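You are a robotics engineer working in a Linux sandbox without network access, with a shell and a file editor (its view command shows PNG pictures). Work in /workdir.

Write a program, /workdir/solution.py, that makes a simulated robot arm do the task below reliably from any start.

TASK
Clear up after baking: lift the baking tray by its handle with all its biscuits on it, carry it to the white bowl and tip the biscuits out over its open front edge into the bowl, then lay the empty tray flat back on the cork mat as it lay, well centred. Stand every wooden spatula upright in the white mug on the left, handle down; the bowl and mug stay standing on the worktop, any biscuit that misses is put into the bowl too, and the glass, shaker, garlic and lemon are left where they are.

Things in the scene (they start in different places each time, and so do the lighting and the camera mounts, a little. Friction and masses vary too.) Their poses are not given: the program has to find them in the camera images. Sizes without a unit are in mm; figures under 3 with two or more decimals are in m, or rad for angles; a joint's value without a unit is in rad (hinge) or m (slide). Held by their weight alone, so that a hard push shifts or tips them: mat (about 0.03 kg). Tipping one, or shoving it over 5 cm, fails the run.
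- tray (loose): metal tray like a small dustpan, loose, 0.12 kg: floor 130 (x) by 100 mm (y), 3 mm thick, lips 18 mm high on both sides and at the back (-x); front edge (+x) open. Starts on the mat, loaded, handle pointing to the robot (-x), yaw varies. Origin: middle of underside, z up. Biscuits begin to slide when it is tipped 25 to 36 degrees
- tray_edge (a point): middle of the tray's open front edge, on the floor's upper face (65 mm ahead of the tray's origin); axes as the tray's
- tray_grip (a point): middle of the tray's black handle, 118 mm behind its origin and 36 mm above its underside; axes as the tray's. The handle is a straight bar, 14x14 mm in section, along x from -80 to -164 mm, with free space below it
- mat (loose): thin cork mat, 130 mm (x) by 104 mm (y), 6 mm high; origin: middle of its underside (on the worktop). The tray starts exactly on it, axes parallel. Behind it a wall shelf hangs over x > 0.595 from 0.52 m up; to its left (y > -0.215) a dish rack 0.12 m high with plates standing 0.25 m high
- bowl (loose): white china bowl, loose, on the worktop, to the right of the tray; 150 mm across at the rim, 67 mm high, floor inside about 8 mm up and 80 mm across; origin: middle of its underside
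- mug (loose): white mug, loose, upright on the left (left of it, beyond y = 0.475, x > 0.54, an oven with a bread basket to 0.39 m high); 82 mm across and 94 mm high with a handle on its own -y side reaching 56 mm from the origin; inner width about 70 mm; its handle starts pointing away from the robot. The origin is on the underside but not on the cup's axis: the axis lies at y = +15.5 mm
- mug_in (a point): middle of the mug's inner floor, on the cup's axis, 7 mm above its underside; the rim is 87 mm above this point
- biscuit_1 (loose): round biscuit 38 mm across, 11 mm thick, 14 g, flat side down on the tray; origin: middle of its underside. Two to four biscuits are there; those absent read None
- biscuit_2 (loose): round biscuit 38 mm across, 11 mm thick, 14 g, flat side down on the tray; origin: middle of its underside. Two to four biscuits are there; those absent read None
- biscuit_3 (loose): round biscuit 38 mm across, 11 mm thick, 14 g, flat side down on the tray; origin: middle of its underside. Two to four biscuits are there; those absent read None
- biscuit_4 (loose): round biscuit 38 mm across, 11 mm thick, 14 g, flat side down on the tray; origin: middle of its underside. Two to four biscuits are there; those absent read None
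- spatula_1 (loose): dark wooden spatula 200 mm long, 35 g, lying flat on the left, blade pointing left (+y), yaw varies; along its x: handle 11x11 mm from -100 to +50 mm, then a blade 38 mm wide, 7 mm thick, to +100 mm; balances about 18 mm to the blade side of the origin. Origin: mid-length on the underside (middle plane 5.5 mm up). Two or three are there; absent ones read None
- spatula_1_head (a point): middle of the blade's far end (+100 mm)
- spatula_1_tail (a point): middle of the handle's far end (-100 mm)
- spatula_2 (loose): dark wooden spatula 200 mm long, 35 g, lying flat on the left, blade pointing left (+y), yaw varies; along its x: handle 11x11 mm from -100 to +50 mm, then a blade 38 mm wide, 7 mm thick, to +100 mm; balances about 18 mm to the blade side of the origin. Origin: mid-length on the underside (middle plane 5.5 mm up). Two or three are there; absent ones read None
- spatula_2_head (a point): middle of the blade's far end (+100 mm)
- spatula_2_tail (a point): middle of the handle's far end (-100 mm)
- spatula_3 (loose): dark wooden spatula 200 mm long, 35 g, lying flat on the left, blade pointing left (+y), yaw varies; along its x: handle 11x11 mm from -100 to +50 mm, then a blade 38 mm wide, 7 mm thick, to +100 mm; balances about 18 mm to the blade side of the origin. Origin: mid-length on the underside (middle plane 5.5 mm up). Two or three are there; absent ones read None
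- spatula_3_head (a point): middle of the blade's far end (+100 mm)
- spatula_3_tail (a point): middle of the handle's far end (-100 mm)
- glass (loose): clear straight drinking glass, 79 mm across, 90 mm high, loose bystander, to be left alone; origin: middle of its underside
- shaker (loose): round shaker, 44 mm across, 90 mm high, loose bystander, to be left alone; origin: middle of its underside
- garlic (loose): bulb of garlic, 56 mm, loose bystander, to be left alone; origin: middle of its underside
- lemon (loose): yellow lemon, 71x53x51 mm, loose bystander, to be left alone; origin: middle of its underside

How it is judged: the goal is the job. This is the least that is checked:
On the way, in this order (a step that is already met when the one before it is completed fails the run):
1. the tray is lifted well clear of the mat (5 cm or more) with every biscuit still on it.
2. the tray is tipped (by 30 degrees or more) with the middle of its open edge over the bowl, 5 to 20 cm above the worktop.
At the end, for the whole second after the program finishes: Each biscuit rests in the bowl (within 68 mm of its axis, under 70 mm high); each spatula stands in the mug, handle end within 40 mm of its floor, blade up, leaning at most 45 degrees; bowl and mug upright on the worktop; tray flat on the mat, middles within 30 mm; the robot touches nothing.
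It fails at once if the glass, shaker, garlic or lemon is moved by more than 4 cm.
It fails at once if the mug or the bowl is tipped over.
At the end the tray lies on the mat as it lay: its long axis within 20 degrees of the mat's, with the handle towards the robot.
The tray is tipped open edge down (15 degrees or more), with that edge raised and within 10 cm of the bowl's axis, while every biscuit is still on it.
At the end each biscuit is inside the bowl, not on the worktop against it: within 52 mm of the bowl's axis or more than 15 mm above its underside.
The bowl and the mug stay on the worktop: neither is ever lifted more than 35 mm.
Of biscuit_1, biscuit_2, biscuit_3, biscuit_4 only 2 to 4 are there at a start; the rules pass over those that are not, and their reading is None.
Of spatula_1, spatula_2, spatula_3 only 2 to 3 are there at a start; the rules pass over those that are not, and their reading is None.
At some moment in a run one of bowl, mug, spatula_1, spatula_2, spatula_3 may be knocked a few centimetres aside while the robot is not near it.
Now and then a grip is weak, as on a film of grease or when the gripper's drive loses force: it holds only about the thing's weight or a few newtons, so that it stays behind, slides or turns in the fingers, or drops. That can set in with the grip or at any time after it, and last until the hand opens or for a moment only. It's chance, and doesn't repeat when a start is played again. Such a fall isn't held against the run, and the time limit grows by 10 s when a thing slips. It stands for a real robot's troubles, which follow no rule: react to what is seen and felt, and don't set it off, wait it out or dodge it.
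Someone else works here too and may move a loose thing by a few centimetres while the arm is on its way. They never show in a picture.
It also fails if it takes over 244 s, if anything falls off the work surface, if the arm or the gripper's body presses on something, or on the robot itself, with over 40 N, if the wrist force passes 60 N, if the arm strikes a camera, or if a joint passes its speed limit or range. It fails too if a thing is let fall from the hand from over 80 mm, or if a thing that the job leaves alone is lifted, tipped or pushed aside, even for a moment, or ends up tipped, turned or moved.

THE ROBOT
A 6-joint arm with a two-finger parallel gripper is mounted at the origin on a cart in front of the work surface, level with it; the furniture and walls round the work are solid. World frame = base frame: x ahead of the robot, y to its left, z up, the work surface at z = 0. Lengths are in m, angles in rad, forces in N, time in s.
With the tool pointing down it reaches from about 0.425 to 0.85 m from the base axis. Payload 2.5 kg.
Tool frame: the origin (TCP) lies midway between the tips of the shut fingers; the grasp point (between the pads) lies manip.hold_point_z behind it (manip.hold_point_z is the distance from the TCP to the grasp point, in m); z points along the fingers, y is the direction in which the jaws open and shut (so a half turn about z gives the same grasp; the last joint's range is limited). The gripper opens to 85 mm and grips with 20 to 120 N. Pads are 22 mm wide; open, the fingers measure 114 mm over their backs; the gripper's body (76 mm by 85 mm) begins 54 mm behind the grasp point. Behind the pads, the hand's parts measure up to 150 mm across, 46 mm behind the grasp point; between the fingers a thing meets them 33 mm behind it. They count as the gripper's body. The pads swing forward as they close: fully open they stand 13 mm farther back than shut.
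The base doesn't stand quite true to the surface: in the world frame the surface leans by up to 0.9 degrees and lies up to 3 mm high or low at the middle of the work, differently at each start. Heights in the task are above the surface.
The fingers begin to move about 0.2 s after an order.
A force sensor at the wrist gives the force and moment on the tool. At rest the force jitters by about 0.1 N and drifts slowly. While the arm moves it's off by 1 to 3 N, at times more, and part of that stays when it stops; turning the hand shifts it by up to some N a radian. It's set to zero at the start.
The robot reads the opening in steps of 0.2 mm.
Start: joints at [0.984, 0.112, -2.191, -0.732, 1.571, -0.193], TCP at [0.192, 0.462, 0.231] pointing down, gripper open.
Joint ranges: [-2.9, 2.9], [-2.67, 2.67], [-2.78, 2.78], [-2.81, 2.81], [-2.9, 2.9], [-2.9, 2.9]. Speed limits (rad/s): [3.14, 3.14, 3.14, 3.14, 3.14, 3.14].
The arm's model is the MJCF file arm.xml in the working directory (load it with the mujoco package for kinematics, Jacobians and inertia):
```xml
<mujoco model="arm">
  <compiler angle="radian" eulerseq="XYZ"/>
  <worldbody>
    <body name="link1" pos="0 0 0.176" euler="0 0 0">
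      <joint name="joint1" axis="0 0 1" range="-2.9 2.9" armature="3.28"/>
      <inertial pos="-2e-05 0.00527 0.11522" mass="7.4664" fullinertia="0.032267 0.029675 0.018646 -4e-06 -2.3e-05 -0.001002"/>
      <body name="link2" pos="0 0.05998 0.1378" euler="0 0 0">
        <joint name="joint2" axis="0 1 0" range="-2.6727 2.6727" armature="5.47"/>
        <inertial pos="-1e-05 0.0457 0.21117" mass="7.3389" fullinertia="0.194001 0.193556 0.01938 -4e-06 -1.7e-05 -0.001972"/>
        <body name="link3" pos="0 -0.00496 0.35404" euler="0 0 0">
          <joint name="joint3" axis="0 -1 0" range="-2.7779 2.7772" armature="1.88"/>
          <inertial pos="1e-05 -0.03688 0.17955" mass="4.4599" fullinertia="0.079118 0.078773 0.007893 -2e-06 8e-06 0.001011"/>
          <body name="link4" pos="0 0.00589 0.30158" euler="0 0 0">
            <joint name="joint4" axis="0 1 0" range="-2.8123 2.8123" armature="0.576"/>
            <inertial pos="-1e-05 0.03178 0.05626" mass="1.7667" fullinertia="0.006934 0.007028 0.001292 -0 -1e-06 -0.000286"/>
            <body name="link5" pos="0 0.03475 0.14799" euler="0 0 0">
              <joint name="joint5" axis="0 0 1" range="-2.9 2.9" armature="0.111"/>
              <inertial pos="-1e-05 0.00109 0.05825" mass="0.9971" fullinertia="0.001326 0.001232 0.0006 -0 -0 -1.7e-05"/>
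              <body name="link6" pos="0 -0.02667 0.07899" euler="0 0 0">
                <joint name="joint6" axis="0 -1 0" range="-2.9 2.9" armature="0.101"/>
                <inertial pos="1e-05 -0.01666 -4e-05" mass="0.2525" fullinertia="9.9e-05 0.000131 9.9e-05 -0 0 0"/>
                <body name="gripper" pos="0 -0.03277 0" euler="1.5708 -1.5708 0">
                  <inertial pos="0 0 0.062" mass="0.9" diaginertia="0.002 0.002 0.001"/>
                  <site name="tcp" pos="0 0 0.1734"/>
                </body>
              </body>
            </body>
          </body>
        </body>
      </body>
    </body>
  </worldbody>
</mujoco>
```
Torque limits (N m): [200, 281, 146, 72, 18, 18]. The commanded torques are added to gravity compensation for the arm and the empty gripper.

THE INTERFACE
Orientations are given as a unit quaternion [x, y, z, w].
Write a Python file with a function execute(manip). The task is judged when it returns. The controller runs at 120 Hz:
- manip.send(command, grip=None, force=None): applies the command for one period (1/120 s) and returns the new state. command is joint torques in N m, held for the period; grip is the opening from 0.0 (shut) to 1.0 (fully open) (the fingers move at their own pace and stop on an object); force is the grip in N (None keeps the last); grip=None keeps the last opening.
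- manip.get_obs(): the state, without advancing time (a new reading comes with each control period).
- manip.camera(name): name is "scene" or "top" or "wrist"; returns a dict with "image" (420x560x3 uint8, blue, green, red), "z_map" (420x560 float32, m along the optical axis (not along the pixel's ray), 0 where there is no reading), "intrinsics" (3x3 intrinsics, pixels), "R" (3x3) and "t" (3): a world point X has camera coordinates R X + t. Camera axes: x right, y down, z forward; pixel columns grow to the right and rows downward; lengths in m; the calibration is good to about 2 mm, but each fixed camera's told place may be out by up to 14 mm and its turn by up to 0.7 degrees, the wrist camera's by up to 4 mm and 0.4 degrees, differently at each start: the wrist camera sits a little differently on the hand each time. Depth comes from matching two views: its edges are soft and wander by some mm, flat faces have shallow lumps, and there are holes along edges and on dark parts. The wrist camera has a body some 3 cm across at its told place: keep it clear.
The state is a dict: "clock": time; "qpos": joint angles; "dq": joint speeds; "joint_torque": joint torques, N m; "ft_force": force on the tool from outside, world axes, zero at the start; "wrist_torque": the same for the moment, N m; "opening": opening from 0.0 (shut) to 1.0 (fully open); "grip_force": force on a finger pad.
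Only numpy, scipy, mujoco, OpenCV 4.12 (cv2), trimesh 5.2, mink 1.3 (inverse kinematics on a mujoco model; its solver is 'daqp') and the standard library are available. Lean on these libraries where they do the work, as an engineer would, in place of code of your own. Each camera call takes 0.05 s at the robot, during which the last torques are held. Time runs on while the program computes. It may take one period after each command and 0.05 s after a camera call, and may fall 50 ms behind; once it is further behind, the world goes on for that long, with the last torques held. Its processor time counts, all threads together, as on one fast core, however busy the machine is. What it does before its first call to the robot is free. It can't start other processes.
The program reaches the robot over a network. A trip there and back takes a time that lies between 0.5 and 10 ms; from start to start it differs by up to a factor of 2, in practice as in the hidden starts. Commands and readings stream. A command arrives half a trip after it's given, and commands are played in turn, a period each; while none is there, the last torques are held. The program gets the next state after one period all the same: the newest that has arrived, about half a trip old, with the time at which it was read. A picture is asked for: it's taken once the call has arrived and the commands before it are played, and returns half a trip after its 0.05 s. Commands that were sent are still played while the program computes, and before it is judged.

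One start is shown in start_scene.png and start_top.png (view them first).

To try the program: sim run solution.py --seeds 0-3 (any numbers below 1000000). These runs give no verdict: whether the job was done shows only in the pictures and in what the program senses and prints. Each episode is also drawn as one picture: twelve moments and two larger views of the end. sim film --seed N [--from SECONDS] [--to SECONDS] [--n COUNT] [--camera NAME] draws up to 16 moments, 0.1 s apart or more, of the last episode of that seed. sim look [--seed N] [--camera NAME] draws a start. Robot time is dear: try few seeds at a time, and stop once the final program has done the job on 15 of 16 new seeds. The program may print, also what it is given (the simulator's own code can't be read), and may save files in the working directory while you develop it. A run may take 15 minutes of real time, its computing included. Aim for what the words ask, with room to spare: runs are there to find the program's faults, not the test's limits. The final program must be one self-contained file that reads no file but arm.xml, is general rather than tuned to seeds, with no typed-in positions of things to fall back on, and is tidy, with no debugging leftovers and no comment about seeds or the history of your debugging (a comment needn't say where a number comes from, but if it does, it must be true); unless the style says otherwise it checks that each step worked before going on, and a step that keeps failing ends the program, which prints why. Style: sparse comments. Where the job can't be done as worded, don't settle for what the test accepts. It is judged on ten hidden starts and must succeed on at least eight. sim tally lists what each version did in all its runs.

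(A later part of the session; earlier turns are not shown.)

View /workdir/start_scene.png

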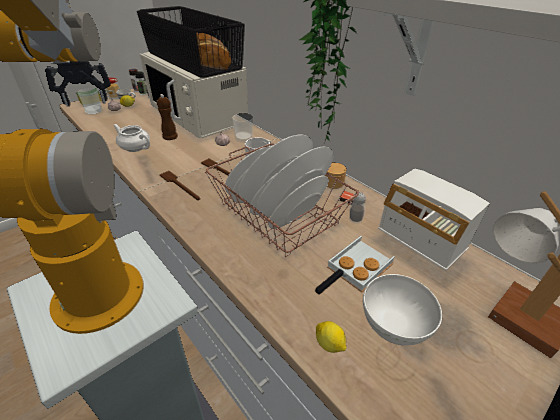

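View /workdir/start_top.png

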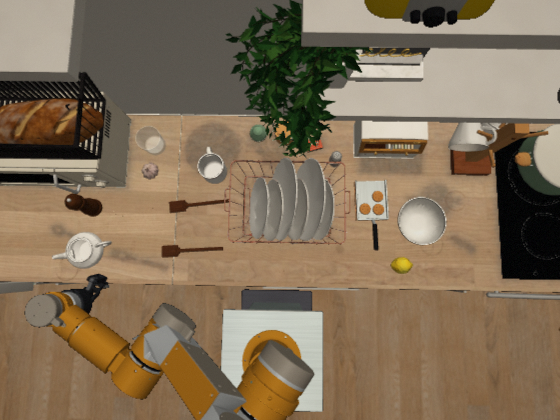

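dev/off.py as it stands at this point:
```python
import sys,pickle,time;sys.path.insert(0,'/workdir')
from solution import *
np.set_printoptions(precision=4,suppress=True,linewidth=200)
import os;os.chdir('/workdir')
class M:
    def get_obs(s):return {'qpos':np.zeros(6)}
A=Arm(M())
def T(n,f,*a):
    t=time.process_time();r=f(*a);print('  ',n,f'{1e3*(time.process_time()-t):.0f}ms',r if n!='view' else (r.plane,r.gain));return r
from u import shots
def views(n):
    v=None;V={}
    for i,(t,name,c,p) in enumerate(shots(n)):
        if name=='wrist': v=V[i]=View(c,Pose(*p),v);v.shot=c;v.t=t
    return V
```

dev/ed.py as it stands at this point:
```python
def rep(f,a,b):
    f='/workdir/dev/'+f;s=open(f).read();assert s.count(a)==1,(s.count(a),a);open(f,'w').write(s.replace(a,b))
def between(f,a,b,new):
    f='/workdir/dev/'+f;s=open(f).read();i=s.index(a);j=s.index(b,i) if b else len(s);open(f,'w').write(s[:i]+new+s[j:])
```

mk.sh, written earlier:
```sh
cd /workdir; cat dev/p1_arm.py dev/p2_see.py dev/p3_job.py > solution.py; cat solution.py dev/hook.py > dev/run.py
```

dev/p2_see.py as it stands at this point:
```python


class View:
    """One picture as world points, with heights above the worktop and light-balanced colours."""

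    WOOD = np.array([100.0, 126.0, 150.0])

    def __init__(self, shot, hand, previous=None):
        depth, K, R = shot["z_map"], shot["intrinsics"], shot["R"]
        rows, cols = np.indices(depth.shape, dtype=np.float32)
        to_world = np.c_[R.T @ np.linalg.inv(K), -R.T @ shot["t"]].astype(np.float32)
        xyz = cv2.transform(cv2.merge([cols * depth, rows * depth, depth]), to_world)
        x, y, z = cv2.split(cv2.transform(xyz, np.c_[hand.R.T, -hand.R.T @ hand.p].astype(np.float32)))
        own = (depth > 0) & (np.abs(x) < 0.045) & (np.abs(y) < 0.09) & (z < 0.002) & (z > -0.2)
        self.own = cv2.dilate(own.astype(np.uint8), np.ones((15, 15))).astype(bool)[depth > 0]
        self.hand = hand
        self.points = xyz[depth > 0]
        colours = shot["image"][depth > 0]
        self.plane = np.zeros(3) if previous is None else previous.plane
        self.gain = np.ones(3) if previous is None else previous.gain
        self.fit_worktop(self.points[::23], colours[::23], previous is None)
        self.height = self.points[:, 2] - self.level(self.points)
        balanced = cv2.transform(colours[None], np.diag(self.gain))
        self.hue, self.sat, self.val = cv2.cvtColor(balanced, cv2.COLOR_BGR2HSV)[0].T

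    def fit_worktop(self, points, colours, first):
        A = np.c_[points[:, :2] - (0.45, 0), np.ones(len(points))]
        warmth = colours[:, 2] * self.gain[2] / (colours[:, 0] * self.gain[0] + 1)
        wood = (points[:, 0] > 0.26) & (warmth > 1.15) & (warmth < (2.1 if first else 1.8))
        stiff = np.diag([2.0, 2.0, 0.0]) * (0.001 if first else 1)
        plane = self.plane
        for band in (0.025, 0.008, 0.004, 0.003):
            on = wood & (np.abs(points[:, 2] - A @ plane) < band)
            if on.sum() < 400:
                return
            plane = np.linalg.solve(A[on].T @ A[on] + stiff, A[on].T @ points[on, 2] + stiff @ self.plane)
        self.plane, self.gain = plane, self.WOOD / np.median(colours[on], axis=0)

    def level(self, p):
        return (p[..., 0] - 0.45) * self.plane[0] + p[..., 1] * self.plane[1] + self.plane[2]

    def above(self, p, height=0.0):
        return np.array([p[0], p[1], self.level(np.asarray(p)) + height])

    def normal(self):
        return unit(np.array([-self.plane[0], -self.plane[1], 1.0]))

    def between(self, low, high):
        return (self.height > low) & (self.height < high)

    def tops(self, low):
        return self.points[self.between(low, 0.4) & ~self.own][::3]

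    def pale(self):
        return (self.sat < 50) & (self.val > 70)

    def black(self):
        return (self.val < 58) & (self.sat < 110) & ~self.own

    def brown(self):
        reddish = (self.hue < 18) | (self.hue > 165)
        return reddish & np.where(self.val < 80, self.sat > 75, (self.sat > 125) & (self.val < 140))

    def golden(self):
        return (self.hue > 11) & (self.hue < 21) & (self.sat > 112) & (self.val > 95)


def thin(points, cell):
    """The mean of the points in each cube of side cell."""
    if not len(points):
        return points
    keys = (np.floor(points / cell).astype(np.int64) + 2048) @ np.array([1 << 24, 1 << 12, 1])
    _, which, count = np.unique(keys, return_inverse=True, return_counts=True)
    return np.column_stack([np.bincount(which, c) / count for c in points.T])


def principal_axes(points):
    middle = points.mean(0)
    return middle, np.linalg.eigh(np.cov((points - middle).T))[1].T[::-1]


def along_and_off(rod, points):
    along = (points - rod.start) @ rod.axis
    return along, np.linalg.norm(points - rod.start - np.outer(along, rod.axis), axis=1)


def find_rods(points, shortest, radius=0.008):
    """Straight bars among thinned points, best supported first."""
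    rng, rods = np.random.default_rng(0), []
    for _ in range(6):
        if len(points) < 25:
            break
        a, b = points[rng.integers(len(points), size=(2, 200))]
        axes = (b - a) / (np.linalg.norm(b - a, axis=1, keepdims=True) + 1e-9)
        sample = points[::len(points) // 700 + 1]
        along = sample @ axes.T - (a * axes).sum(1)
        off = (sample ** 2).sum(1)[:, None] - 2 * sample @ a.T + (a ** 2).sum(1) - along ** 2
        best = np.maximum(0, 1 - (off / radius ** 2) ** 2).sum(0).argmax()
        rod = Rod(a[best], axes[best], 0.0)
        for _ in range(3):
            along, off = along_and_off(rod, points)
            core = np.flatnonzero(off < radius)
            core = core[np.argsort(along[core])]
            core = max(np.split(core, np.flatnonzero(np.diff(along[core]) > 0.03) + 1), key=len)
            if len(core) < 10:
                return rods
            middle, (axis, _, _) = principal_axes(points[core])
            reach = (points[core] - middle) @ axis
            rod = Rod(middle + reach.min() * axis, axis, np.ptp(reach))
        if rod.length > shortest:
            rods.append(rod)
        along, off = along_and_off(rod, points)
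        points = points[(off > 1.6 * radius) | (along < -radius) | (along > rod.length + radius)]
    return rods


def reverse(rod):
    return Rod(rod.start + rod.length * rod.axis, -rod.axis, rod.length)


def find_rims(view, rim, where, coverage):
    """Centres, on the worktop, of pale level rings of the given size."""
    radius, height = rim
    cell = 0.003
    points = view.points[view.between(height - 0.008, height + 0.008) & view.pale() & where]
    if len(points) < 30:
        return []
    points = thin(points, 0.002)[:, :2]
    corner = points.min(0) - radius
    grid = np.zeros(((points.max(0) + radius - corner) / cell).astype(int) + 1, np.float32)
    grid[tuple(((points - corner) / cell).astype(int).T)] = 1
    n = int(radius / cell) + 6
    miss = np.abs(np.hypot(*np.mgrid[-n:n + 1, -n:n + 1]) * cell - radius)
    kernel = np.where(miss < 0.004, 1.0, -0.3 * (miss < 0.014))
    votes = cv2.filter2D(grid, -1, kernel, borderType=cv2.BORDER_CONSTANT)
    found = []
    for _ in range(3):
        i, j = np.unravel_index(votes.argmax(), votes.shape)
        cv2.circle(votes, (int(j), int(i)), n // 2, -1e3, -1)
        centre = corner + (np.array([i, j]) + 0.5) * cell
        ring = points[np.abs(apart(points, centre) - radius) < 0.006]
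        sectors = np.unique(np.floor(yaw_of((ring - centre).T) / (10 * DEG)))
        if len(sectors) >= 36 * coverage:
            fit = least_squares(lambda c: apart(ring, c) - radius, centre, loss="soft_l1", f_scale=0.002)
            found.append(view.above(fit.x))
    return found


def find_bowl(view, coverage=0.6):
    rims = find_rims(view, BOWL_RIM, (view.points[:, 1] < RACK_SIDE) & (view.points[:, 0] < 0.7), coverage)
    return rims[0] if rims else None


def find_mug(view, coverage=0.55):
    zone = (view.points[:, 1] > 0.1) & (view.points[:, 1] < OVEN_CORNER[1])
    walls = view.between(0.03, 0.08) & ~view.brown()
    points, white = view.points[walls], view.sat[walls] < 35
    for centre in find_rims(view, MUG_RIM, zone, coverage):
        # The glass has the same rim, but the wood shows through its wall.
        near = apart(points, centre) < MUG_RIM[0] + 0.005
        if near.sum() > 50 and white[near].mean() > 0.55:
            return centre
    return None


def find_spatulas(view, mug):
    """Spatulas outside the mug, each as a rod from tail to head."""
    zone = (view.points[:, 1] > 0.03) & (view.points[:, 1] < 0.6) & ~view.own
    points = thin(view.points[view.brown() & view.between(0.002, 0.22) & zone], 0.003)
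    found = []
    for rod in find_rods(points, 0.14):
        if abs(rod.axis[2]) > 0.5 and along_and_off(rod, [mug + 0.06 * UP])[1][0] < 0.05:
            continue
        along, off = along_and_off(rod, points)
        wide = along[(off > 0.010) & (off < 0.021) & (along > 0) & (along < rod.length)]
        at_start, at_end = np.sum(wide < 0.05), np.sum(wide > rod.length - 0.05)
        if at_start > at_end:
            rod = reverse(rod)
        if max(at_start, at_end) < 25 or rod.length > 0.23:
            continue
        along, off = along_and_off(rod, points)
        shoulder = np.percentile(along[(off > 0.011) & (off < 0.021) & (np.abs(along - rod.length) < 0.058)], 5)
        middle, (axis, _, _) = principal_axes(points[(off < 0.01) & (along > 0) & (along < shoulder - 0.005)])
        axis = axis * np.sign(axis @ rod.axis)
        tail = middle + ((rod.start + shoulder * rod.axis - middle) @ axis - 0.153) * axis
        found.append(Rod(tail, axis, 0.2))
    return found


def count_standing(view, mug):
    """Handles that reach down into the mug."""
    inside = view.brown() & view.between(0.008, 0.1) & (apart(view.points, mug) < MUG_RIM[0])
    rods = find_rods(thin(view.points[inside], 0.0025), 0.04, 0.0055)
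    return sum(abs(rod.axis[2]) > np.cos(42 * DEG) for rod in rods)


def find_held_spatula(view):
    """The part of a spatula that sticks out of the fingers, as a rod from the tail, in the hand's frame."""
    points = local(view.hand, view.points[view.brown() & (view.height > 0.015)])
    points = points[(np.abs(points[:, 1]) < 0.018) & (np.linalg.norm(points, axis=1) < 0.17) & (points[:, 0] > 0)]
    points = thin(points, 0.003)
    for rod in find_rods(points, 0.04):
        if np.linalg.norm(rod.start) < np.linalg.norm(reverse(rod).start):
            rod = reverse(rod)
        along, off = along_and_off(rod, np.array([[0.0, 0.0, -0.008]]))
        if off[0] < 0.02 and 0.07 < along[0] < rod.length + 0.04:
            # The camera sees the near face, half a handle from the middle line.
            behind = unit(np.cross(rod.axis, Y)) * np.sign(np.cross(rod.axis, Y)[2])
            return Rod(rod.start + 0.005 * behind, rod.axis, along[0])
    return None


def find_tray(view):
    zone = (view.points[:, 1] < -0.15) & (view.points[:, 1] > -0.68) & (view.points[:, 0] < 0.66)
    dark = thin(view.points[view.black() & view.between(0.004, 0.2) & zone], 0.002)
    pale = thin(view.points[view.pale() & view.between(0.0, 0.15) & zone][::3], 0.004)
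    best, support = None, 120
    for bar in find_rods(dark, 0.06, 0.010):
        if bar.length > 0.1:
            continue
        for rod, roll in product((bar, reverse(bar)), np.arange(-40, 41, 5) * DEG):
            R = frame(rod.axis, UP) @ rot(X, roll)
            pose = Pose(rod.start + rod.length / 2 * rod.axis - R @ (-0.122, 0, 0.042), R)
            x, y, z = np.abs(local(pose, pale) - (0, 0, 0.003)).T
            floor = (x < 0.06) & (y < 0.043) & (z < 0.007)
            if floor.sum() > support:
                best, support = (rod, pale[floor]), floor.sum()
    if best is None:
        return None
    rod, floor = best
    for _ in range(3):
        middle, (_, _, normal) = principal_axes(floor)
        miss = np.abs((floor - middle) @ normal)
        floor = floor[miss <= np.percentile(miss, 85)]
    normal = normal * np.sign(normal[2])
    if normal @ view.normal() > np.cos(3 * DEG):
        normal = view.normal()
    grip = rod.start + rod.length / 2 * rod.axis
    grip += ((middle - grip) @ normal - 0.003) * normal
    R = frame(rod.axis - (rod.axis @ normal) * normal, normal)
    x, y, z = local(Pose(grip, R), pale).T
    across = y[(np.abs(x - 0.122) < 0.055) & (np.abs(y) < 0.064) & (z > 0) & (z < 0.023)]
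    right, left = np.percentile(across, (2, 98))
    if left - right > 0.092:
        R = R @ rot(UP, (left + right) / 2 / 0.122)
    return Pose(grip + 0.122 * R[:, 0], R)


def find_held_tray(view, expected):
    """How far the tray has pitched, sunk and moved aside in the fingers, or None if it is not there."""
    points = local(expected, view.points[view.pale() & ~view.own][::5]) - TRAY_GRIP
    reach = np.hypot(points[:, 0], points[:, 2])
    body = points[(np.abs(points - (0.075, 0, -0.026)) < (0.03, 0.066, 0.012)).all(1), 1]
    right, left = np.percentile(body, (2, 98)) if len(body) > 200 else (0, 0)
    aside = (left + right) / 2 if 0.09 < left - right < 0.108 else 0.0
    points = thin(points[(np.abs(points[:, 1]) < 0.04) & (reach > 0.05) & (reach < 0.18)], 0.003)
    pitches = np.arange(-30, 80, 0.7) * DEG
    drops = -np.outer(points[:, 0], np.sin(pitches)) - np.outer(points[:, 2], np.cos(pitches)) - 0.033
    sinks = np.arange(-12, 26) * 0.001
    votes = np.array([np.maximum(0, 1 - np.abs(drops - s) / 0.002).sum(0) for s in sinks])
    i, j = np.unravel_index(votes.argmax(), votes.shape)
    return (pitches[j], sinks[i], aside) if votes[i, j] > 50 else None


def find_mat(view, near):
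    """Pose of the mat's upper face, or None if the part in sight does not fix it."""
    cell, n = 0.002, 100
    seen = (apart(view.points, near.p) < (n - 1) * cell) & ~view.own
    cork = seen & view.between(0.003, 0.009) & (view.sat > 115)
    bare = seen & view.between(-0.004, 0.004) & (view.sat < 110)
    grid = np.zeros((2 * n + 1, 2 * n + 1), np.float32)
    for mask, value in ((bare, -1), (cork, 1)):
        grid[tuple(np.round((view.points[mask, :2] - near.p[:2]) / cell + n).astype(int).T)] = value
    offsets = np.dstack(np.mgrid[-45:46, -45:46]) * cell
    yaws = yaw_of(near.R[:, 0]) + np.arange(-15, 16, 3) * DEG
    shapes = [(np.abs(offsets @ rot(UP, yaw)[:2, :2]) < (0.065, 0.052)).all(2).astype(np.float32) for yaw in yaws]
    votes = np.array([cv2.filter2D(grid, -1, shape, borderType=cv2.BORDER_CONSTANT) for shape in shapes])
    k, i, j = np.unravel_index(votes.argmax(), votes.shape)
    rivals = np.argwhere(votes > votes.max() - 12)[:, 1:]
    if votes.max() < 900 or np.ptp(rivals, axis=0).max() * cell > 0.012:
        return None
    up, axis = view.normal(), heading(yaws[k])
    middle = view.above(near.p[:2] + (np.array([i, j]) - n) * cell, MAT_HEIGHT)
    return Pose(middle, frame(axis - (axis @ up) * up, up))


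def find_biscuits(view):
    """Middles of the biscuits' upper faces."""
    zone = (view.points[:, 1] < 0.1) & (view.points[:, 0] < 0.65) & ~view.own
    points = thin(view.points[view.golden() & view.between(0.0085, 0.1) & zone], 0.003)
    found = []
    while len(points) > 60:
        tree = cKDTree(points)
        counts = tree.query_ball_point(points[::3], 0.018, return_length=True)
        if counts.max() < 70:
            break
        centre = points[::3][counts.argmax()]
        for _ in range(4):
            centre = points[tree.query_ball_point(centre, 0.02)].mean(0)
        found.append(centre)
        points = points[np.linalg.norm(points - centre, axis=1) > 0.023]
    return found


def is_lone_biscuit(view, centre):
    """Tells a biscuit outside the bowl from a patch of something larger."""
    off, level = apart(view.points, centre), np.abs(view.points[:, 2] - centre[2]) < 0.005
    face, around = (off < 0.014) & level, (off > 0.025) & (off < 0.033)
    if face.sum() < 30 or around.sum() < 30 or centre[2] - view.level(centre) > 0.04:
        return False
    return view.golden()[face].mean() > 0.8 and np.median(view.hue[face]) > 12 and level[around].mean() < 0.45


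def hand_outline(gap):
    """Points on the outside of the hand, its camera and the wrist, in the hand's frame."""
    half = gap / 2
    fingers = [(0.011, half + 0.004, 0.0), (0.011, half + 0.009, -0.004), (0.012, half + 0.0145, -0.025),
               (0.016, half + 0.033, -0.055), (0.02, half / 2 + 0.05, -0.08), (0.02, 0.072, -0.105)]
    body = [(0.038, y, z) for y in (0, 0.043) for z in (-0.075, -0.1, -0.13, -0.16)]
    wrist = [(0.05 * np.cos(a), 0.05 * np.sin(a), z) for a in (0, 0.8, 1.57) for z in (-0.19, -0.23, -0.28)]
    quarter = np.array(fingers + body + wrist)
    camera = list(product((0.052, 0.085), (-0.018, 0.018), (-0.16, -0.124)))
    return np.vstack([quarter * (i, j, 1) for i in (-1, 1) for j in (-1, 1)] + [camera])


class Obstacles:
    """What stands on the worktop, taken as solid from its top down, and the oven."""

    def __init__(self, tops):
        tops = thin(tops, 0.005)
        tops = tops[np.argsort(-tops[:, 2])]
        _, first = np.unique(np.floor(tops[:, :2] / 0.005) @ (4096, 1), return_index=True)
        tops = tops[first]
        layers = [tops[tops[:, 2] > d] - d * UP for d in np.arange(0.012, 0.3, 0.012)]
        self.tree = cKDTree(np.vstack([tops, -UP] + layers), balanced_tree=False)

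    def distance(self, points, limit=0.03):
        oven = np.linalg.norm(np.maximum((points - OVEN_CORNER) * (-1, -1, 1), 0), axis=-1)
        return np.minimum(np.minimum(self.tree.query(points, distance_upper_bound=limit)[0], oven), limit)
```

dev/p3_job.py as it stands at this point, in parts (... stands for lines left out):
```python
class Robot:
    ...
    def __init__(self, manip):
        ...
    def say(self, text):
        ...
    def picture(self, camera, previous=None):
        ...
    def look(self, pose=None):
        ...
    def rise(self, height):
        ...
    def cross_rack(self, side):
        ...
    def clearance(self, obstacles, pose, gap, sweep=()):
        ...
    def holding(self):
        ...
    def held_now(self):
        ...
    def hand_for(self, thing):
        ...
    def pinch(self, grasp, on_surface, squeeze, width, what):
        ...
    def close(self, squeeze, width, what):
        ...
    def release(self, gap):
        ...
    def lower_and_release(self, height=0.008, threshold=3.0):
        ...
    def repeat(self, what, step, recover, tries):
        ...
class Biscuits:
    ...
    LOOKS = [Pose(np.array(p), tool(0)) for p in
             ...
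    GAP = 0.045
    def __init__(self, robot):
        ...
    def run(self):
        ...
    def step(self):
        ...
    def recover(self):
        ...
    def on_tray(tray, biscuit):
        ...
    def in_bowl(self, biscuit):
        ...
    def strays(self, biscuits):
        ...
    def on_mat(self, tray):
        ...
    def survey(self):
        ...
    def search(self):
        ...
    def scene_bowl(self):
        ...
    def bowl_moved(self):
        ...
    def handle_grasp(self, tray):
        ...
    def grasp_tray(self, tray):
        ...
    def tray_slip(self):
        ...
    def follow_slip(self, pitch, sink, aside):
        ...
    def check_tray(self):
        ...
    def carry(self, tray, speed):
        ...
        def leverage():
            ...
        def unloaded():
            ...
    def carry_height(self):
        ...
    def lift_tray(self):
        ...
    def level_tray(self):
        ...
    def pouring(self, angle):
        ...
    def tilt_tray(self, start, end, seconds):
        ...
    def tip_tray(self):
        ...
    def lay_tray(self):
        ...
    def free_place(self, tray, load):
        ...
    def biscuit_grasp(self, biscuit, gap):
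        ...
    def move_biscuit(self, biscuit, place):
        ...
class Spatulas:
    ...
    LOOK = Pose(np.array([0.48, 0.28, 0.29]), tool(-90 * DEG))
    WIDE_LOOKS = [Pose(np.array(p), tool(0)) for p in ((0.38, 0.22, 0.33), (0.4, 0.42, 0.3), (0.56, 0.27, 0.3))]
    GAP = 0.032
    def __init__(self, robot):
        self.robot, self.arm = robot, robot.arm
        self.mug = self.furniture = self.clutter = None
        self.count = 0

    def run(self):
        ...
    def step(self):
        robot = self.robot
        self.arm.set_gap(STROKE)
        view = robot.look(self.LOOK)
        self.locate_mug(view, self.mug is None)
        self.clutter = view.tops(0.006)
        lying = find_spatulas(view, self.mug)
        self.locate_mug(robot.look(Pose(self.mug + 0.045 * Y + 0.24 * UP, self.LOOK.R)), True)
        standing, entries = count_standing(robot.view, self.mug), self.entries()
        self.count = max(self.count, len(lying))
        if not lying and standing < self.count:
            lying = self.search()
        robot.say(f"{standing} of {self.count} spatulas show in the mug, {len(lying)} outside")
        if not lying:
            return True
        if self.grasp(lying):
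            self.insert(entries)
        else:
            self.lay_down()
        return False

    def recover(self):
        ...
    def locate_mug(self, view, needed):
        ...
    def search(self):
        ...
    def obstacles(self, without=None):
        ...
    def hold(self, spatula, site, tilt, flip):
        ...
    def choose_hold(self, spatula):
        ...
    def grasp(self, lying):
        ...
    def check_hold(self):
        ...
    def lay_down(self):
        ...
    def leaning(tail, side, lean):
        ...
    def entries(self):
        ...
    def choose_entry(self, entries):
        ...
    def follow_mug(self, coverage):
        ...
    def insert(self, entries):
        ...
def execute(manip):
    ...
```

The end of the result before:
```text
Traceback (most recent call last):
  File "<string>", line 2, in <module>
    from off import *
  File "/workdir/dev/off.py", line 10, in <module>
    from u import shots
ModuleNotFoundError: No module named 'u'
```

```bash
cd /workdir/dev; sed -i "1s|sys.path.insert(0,'/workdir')|sys.path[:0]=['/workdir','/workdir/dev']|" off.py; python -c "
from off import *
for n in ('r1','r2','r0'):
  V=views(n)
  for i,v in V.items():
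    if v.hand.p[1]<0 and (i<17 or i in(22,28,34)): print(n,i,[(b.round(3).tolist(),bool(is_lone_biscuit(v,b)),int(np.median(v.hue[apart(v.points,b)<.014]))) for b in find_biscuits(v)])
    elif v.hand.p[1]>0:
      m=find_mug(v,.4);h=find_held_spatula(v)
      m2=m if m is not None else np.array([.59,.194,0])
      print(n,i,m,len(find_spatulas(v,m2)),count_standing(v,m2),h and (h.start,h.axis))
"
```

```text
r1 0 [([0.49, -0.288, 0.013], True, 16), ([0.491, -0.333, 0.014], True, 16), ([0.44, -0.328, 0.013], True, 16), ([0.446, -0.283, 0.014], True, 16)]
r1 2 [([0.44, -0.327, 0.013], True, 16), ([0.446, -0.282, 0.014], True, 16), ([0.487, -0.287, 0.014], True, 16), ([0.485, -0.331, 0.014], True, 16)]
r1 3 [([0.439, -0.326, 0.027], True, 16), ([0.445, -0.282, 0.028], True, 16)]
r1 4 [([0.439, -0.326, 0.09], False, 16), ([0.446, -0.282, 0.09], False, 16)]
r1 7 [([0.402, -0.388, 0.091], False, 16), ([0.446, -0.378, 0.091], False, 16)]
r1 8 [([0.02, -0.071, 0.013], True, 19), ([0.054, -0.049, 0.013], True, 19), ([-0.035, -0.067, 0.013], True, 20), ([0.072, 0.013, 0.013], True, 19)]
r1 9 []
r1 10 [([0.437, -0.451, 0.023], True, 16)]
r1 11 [([0.483, -0.487, 0.03], True, 16), ([0.439, -0.459, 0.027], True, 16), ([0.457, -0.483, 0.013], True, 16)]
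r1 12 [([0.484, -0.487, 0.031], True, 102), ([0.454, -0.477, 0.017], True, 16), ([0.623, -0.673, 0.022], False, 12), ([0.436, -0.456, 0.026], True, 16), ([0.621, -0.601, 0.022], False, 12), ([0.62, -0.638, 0.022], False, 11), ([0.615, -0.702, 0.02], False, 12)]
r1 13 [([0.455, -0.48, 0.013], True, 17), ([0.624, -0.6, 0.022], False, 12), ([0.625, -0.652, 0.022], False, 12), ([0.629, -0.691, 0.021], False, 12), ([0.486, -0.489, 0.033], False, 16), ([0.441, -0.462, 0.029], True, 16), ([0.607, -0.627, 0.021], False, 15)]
r1 14 [([0.459, -0.482, 0.015], True, 16), ([0.437, -0.459, 0.027], True, 16), ([0.486, -0.488, 0.033], True, 16)]
r1 15 [([0.457, -0.48, 0.015], True, 16), ([0.486, -0.488, 0.033], True, 102), ([0.438, -0.459, 0.027], True, 16), ([0.621, -0.687, 0.022], False, 12), ([0.617, -0.601, 0.022], False, 12), ([0.62, -0.649, 0.022], False, 12)]
r1 16 [([0.455, -0.48, 0.013], True, 17), ([0.625, -0.602, 0.021], False, 12), ([0.626, -0.656, 0.022], False, 12), ([0.486, -0.487, 0.032], True, 15), ([0.628, -0.693, 0.021], False, 11), ([0.441, -0.461, 0.029], True, 15), ([0.61, -0.629, 0.021], False, 15)]
r1 22 [([0.456, -0.48, 0.014], True, 16), ([0.617, -0.598, 0.021], False, 12), ([0.632, -0.685, 0.022], False, 12), ([0.486, -0.488, 0.033], True, 16), ([0.441, -0.462, 0.03], True, 16), ([0.609, -0.663, 0.023], False, 11), ([0.635, -0.621, 0.024], False, 12)]
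r1 28 [([0.455, -0.48, 0.014], True, 16), ([0.618, -0.6, 0.021], False, 12), ([0.628, -0.691, 0.021], False, 12), ([0.486, -0.487, 0.032], True, 16), ([0.44, -0.461, 0.029], True, 16), ([0.613, -0.664, 0.023], False, 11)]
r1 34 [([0.455, -0.48, 0.013], True, 17), ([0.628, -0.685, 0.021], False, 12), ([0.625, -0.616, 0.023], False, 11), ([0.486, -0.488, 0.032], True, 16), ([0.619, -0.651, 0.022], False, 11), ([0.441, -0.461, 0.029], True, 16), ([0.607, -0.594, 0.024], False, 12)]
r2 0 [([0.516, -0.333, 0.021], True, 16), ([0.468, -0.326, 0.02], True, 16), ([0.514, -0.29, 0.021], True, 16)]
r2 2 [([0.469, -0.325, 0.02], True, 16), ([0.512, -0.288, 0.02], True, 16), ([0.512, -0.332, 0.02], False, 16)]
r2 3 [([0.47, -0.326, 0.034], True, 16)]
r2 4 [([0.469, -0.325, 0.097], False, 16)]
r2 7 [([0.423, -0.37, 0.097], False, 16)]
r2 8 [([0.057, -0.043, 0.016], True, 19)]
r2 9 []
r2 10 [([0.477, -0.452, 0.026], True, 16), ([0.446, -0.462, 0.025], True, 16)]
r2 11 [([0.454, -0.469, 0.03], True, 16), ([0.481, -0.454, 0.027], True, 16)]
r2 12 [([0.471, -0.466, 0.032], True, 100), ([0.622, -0.686, 0.027], False, 11), ([0.619, -0.616, 0.028], False, 11), ([0.62, -0.652, 0.028], False, 12), ([0.444, -0.471, 0.026], True, 16), ([0.619, -0.589, 0.028], False, 12)]
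r2 13 [([0.469, -0.474, 0.032], True, 16), ([0.624, -0.611, 0.03], False, 12), ([0.624, -0.651, 0.03], False, 12), ([0.628, -0.689, 0.028], False, 12), ([0.48, -0.449, 0.024], True, 16), ([0.61, -0.588, 0.027], False, 12), ([0.443, -0.473, 0.029], True, 16)]
r2 14 [([0.467, -0.465, 0.032], True, 16), ([0.486, -0.449, 0.021], True, 16)]
r2 15 [([0.469, -0.471, 0.032], True, 100), ([0.621, -0.685, 0.027], False, 11), ([0.618, -0.6, 0.028], False, 12), ([0.621, -0.645, 0.028], False, 12), ([0.483, -0.449, 0.022], True, 105), ([0.444, -0.468, 0.026], True, 16)]
r2 16 [([0.471, -0.472, 0.032], True, 16), ([0.627, -0.604, 0.03], False, 12), ([0.625, -0.647, 0.03], False, 12), ([0.63, -0.688, 0.029], False, 12), ([0.48, -0.447, 0.023], True, 16), ([0.444, -0.473, 0.03], True, 16)]
r2 18 None 3 0 None
r2 19 [0.5627 0.2346 0.007 ] 3 0 None
r2 20 [0.5639 0.2343 0.0064] 3 0 None
r2 21 [0.5624 0.2359 0.0053] 3 0 None
r2 22 [0.5617 0.236  0.0052] 0 0 (array([0.1008, 0.    , 0.0647]), array([-0.8464,  0.0018, -0.5325]))
r2 23 [0.5627 0.2327 0.0072] 0 0 (array([0.1016, 0.    , 0.065 ]), array([-0.8476,  0.0013, -0.5306]))
r2 24 [0.5633 0.2325 0.0072] 0 0 (array([0.1014, 0.    , 0.0651]), array([-0.8458,  0.0009, -0.5335]))
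r2 25 [0.5627 0.2347 0.007 ] 2 2 None
r2 26 [0.5639 0.2343 0.0065] 2 1 None
r2 27 [0.5621 0.2366 0.0056] 2 2 None
r2 28 None 0 0 (array([0.1012, 0.    , 0.0644]), array([-0.8483,  0.0008, -0.5296]))
r2 29 [0.563  0.2326 0.0072] 0 0 (array([ 0.0999, -0.    ,  0.0637]), array([-0.8472,  0.0023, -0.5313]))
r2 30 [0.563  0.2328 0.0073] 0 0 (array([0.1018, 0.0003, 0.0652]), array([-0.8459, -0.0005, -0.5333]))
r2 31 [0.5626 0.2347 0.0071] 1 3 None
r2 32 [0.5639 0.2344 0.0064] 1 2 None
r2 33 None 1 0 None
r2 34 None 0 0 (array([ 0.0996, -0.0003,  0.0633]), array([-0.848 ,  0.0028, -0.53  ]))
r2 35 [0.5626 0.2327 0.0072] 1 2 (array([0.1022, 0.    , 0.0657]), array([-0.8432,  0.0013, -0.5375]))
r2 36 [0.5626 0.2335 0.0073] 0 0 (array([ 0.1022, -0.0001,  0.0654]), array([-0.846 ,  0.0009, -0.5332]))
r2 37 [0.5627 0.235  0.0071] 0 3 None
r2 38 [0.5638 0.2343 0.0065] 0 3 None
r2 39 [0.5629 0.2347 0.007 ] 0 4 None
r0 0 [([0.433, -0.287, 0.015], True, 16), ([0.479, -0.331, 0.016], True, 16), ([0.437, -0.333, 0.015], True, 16)]
r0 2 [([0.437, -0.333, 0.015], True, 16), ([0.433, -0.287, 0.015], True, 16), ([0.474, -0.329, 0.015], True, 16)]
r0 3 [([0.433, -0.286, 0.015], True, 16), ([0.437, -0.333, 0.015], True, 16)]
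r0 4 [([0.437, -0.332, 0.014], True, 16), ([0.478, -0.33, 0.015], True, 16), ([0.433, -0.286, 0.015], True, 16)]
r0 6 [([0.437, -0.332, 0.015], True, 16), ([0.433, -0.286, 0.015], True, 16), ([0.474, -0.329, 0.015], True, 16)]
r0 7 [([0.433, -0.286, 0.039], False, 16), ([0.437, -0.332, 0.038], False, 16)]
r0 8 [([0.433, -0.285, 0.091], False, 16), ([0.437, -0.331, 0.091], False, 16)]
r0 11 [([0.411, -0.344, 0.091], False, 16), ([0.368, -0.362, 0.091], False, 16)]
r0 12 []
r0 13 [([0.406, -0.437, 0.015], True, 16), ([0.439, -0.431, 0.019], True, 16), ([0.417, -0.466, 0.019], False, 16)]
r0 14 [([0.435, -0.431, 0.019], True, 16), ([0.417, -0.47, 0.022], True, 16), ([0.402, -0.436, 0.015], True, 108)]
r0 15 [0.5911 0.1938 0.001 ] 3 0 None
r0 16 [0.5918 0.193  0.0008] 2 0 None
r0 17 [0.5908 0.1951 0.001 ] 3 0 None
r0 18 None 0 0 (array([ 0.0869, -0.0012,  0.0536]), array([-0.8498,  0.0077, -0.527 ]))
r0 19 [0.5882 0.1946 0.0006] 1 0 (array([ 0.0893, -0.0011,  0.0566]), array([-0.8394,  0.008 , -0.5435]))
r0 20 [0.5889 0.1944 0.0004] 0 0 (array([ 0.0904, -0.001 ,  0.0573]), array([-0.8418,  0.0051, -0.5397]))
r0 21 [0.5911 0.1939 0.001 ] 2 3 None
r0 22 [0.5915 0.1929 0.0008] 1 1 None
r0 23 None 2 0 None
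r0 24 None 0 0 (array([ 0.1016, -0.0007,  0.0625]), array([-0.8487,  0.0038, -0.5288]))
r0 25 [0.5884 0.1947 0.0005] 0 0 (array([ 0.1013, -0.0006,  0.0625]), array([-0.8497, -0.0007, -0.5273]))
r0 26 [0.5887 0.1946 0.0006] 1 0 (array([ 0.1003, -0.0006,  0.062 ]), array([-0.8488,  0.0005, -0.5287]))
r0 27 [0.5911 0.1941 0.001 ] 1 4 None
r0 28 [0.5917 0.193  0.0008] 1 2 None
r0 29 None 1 0 None
r0 30 None 0 0 (array([ 0.1004, -0.0008,  0.0612]), array([-0.8509,  0.0031, -0.5253]))
r0 31 [0.5882 0.1943 0.0005] 1 3 (array([ 0.0993, -0.0004,  0.0609]), array([-0.8503, -0.002 , -0.5262]))
r0 32 [0.5888 0.1943 0.0003] 0 0 (array([ 0.1006, -0.0002,  0.0624]), array([-0.8475, -0.0031, -0.5307]))
r0 33 [0.5911 0.1939 0.001 ] 0 4 None
```

```bash
cd /workdir/dev; python - <<'E'
from ed import *
rep('p2_see.py',"zone = (view.points[:, 1] < 0.1) & (view.points[:, 0] < 0.65) & ~view.own","zone = (view.points[:, 1] < 0.1) & (view.points[:, 0] > 0.22) & (view.points[:, 0] < 0.68) & ~view.own")
rep('p2_see.py',"(view.points[:, 1] < 0.6) & ~view.own","(view.points[:, 1] < 0.55) & (view.points[:, 0] > 0.2) & ~view.own")
rep('p2_see.py',"if abs(rod.axis[2]) > 0.5 and along_and_off(rod, [mug + 0.06 * UP])[1][0] < 0.05:","in_mug = along_and_off(rod, [mug + 0.06 * UP])[1][0] < 0.05\n        if abs(rod.axis[2]) > (0.5 if in_mug else 0.8):")
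rep('p3_job.py',"if not lying and standing < self.count:","if not lying and (standing != self.count or self.picks != self.count):")
rep('p3_job.py',"""self.clutter = None
        self.count = 0""","""self.clutter = None
        self.count = self.picks = self.stood = 0""")
rep('p3_job.py',"self.picks != self.count","not self.picks == self.stood == self.count")
rep('p3_job.py',"""        if self.grasp(lying):
            self.insert(entries)
""","""        self.picks += 1
        if self.grasp(lying):
            self.insert(entries)
            self.stood += 1
""")
E
sh mk.sh; cd ..; time sim run dev/run.py --seeds 1,2,4 2>&1 | grep -v "DBG sag\|DBG bowl"
```

```text
seed 1: ran (112.55 s, 0.15 s of it while the program computed)
  peaks (forces smoothed over 0.04 s; joint_speed as a share of its limit): {'wrist_N': 7.09, 'joint_speed': 0.7}; upsets: ['spatula_1 knocked at 39.7 s']
  printed:
       4.0 s  4 biscuits on the tray
       4.0 s  DBG tray [0. 0. 0.] [0. 0. 0.] load 4 strays 0 all 4
      18.5 s  DBG mat [ 0.0054 -0.0048 -0.0001] 0.0025844819657812115
      21.8 s  DBG laid [ 0.     -0.     -0.0007]
      24.3 s  DBG tray [ 0.003  0.002 -0.   ] [-0.  0.  1.] load 0 strays 0 all 3
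      27.3 s  tray on the mat; 3 of 4 biscuits show in the bowl, none outside
      32.6 s  0 of 2 spatulas show in the mug, 2 outside
      32.6 s  DBG hold 0.0100 True (0.118, 0.5235987755982988, 0) [0.504 0.154 0.009] [-0.12  0.99  0.  ]
      34.2 s  DBG refined 0.0010
      36.7 s  DBG touch [-0.0002 -0.0003 -0.0029]
      38.1 s  DBG held [ 0.0978 -0.0032  0.0617] turned 2.0 59
      39.0 s  DBG entry (array([-0.009,  0.016,  0.   ]), 120, 22) 0.030 mug [ 0.604  0.2   -0.001]
      42.4 s  DBG held [ 0.0994 -0.0037  0.0624] turned 0.6 59
      42.4 s  DBG mug [-0.0069 -0.003   0.0007]
      43.5 s  DBG held [ 0.0993 -0.0035  0.0628] turned 0.2 59
      46.9 s  DBG short -0.0040
      53.7 s  0 of 2 spatulas show in the mug, 1 outside
      53.7 s  DBG hold 0.0100 True (0.118, 0.5235987755982988, 0) [0.4   0.188 0.011] [-0.13  0.99  0.  ]
      55.5 s  DBG refined 0.0017
      58.0 s  DBG touch [-0.0004 -0.0005 -0.0028]
      59.4 s  DBG held [ 0.0995 -0.0029  0.0623] turned 1.5 59
      60.2 s  DBG entry (array([-0.009,  0.016,  0.   ]), 120, 8) 0.030 mug [ 0.604  0.2   -0.001]
      63.8 s  DBG held [ 0.0995 -0.0036  0.0636] turned 0.5 59
      63.8 s  DBG mug [-0.007  -0.0031  0.0007]
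      64.7 s  DBG held [ 0.1001 -0.0032  0.0639] turned 0.1 59
      66.7 s  DBG short 0.0183
      67.9 s  DBG entry (array([-0.018,  0.006,  0.   ]), 120, 16) 0.030 mug [ 0.597  0.197 -0.001]
      68.9 s  DBG held [ 0.0999 -0.0032  0.0628] turned 0.6 59
      68.9 s  DBG mug [-0.0003  0.0001  0.    ]
      69.8 s  DBG held [ 0.1005 -0.0026  0.0647] turned 0.9 59
      71.6 s  DBG short 0.0270
      72.8 s  DBG entry (array([0.003, 0.019, 0.   ]), 120, 16) 0.030 mug [ 0.597  0.197 -0.001]
      73.6 s  DBG held [ 0.0995 -0.0031  0.0633] turned 0.4 59
      73.6 s  DBG mug [-0.0002 -0.0001 -0.    ]
      74.6 s  DBG held [ 0.1303 -0.0133  0.108 ] turned 9.8 59
      74.6 s  DBG entry (array([0.003, 0.019, 0.   ]), 105, 8) 0.030 mug [ 0.596  0.197 -0.001]
      75.7 s  DBG held [ 0.0989 -0.0033  0.0631] turned 8.8 59
      75.7 s  setback: the spatula would not go down into the mug
      85.9 s  1 of 2 spatulas show in the mug, 1 outside
      85.9 s  DBG hold 0.0100 True (0.118, 0.5235987755982988, 0) [0.459 0.23  0.011] [ 0.01  1.   -0.01]
      87.7 s  DBG refined 0.0005
      90.1 s  DBG touch [-0.0001 -0.0003 -0.0025]
      91.5 s  DBG held [ 0.1006 -0.0035  0.0631] turned 1.5 59
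      92.4 s  DBG entry (array([-0.018,  0.006,  0.   ]), 120, 16) 0.030 mug [ 0.604  0.2   -0.001]
      96.1 s  DBG held [ 0.1004 -0.0037  0.0633] turned 0.3 6
      96.1 s  DBG mug [-0.0067 -0.003   0.0007]
      97.0 s  DBG held [ 0.1003 -0.004   0.0639] turned 0.6 6
     100.5 s  DBG short -0.0068
     110.8 s  2 of 2 spatulas show in the mug, 0 outside
     110.8 s  done
    record 2
seed 2: ran (76.9 s, 0.1 s of it while the program computed)
  peaks (forces smoothed over 0.04 s; joint_speed as a share of its limit): {'wrist_N': 7.15, 'joint_speed': 0.7}; upsets: ['bowl was moved 19 mm at 5.7 s', 'spatula_3 knocked at 50.8 s']
  printed:
       4.0 s  4 biscuits on the tray
       4.0 s  DBG tray [0. 0. 0.] [0. 0. 0.] load 4 strays 0 all 4
       9.7 s  the bowl has moved
      18.5 s  DBG mat [ 0.0038  0.0023 -0.0006] -0.0007399087967596162
      21.6 s  DBG laid [-0.     -0.     -0.0005]
      24.6 s  DBG tray [ 0.001  0.001 -0.   ] [ 0. -0.  1.] load 0 strays 0 all 3
      27.5 s  tray on the mat; 3 of 4 biscuits show in the bowl, none outside
      32.8 s  0 of 2 spatulas show in the mug, 2 outside
      32.8 s  DBG hold 0.0100 True (0.118, 0.5235987755982988, 0) [0.408 0.164 0.009] [0.06 1.   0.01]
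      34.4 s  DBG refined 0.0017
      36.8 s  DBG touch [-0.0001 -0.0002 -0.0009]
      38.2 s  DBG held [0.0982 0.0001 0.0659] turned 1.8 59
      39.1 s  DBG entry (array([-0.009,  0.016,  0.   ]), 120, 22) 0.021 mug [0.581 0.276 0.001]
      42.6 s  DBG held [ 0.0982 -0.0003  0.0664] turned 0.1 59
      42.6 s  DBG mug [ 0.0019 -0.004   0.0014]
      43.8 s  DBG held [0.094  0.0003 0.0624] turned 0.8 59
      47.0 s  DBG short 0.0018
      53.6 s  1 of 2 spatulas show in the mug, 1 outside
      53.6 s  DBG hold 0.0100 True (0.118, 0.5235987755982988, 0) [0.341 0.163 0.009] [-0.02  1.    0.01]
      55.3 s  DBG refined 0.0008
      57.7 s  DBG touch [-0.0002 -0.0004 -0.0009]
      59.2 s  DBG held [ 0.0997 -0.0001  0.0665] turned 1.1 59
      60.1 s  DBG entry (array([-0.019,  0.   ,  0.   ]), 120, 8) 0.030 mug [0.581 0.276 0.001]
      63.6 s  DBG held [ 0.097  -0.0001  0.0645] turned 0.3 59
      63.6 s  DBG mug [ 0.0019 -0.0038  0.0015]
      64.6 s  DBG held [0.132  0.0029 0.0949] turned 3.8 59
      68.8 s  DBG short -0.0140
      75.2 s  2 of 2 spatulas show in the mug, 0 outside
      75.2 s  done
    record 0
seed 4: ran (107.3 s, 0.14 s of it while the program computed)
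  peaks (forces smoothed over 0.04 s; joint_speed as a share of its limit): {'wrist_N': 6.86, 'joint_speed': 0.7}
  printed:
       4.0 s  3 biscuits on the tray
       4.0 s  DBG tray [0. 0. 0.] [0. 0. 0.] load 3 strays 0 all 3
       7.5 s  setback: the grip gave way
       7.7 s  DBG recover (np.float64(0.01396263401595409), np.float64(0.001), np.float64(0.0010530364337270753)) False
      10.7 s  DBG tray [-0.001  0.002  0.   ] [ 0. -0.  0.] load 3 strays 0 all 3
      25.0 s  DBG mat [ 0.0003 -0.004  -0.0011] -0.0006906401588811851
      28.1 s  DBG laid [ 0.     0.    -0.002]
      30.6 s  DBG tray [ 0.     0.001 -0.   ] [-0.  0.  1.] load 0 strays 0 all 3
      30.6 s  tray on the mat; 3 of 3 biscuits show in the bowl, none outside
      36.7 s  setback: the mug is not to be seen
      39.9 s  setback: the mug is not to be seen
      44.8 s  0 of 2 spatulas show in the mug, 2 outside
      44.9 s  DBG hold 0.0100 True (0.118, 0.5235987755982988, 0) [0.494 0.163 0.012] [-0.06  1.   -0.  ]
      46.5 s  DBG refined 0.0019
      48.9 s  DBG touch [-0.0002 -0.0003 -0.0031]
      50.0 s  setback: the grip gave way
      53.7 s  0 of 2 spatulas show in the mug, 2 outside
      53.7 s  DBG hold 0.0100 True (0.118, 0.5235987755982988, 0) [0.495 0.162 0.012] [-0.06  1.   -0.  ]
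      55.4 s  DBG refined 0.0019
      57.8 s  DBG touch [-0.0002 -0.0003 -0.0031]
      59.2 s  DBG held [ 0.0986 -0.0008  0.0626] turned 1.4 59
      60.1 s  DBG entry (array([-0.009,  0.016,  0.   ]), 120, 22) 0.027 mug [0.601 0.253 0.001]
      63.5 s  DBG held [ 0.0992 -0.0012  0.0654] turned 1.2 59
      63.5 s  DBG mug False
      64.6 s  DBG held [ 0.0992 -0.0008  0.0649] turned 0.2 59
      68.2 s  DBG short -0.0084
      76.4 s  setback: the mug is not to be seen
      80.6 s  setback: the mug is not to be seen
      84.8 s  setback: the mug is not to be seen
      88.9 s  setback: the mug is not to be seen
      93.1 s  setback: the mug is not to be seen
      97.2 s  setback: the mug is not to be seen
     101.4 s  setback: the mug is not to be seen
     105.6 s  setback: the mug is not to be seen
     105.6 s  stopped: could not stand the spatulas in the mug: the mug is not to be seen
    record 1
seed 1 drawn, picture: /workdir/pics/film_14_1.png
seed 2 drawn, picture: /workdir/pics/film_14_2.png
seed 4 drawn, picture: /workdir/pics/film_14_4.png
3 run

real	4m49.318s
user	0m0.029s
sys	0m0.004s
```

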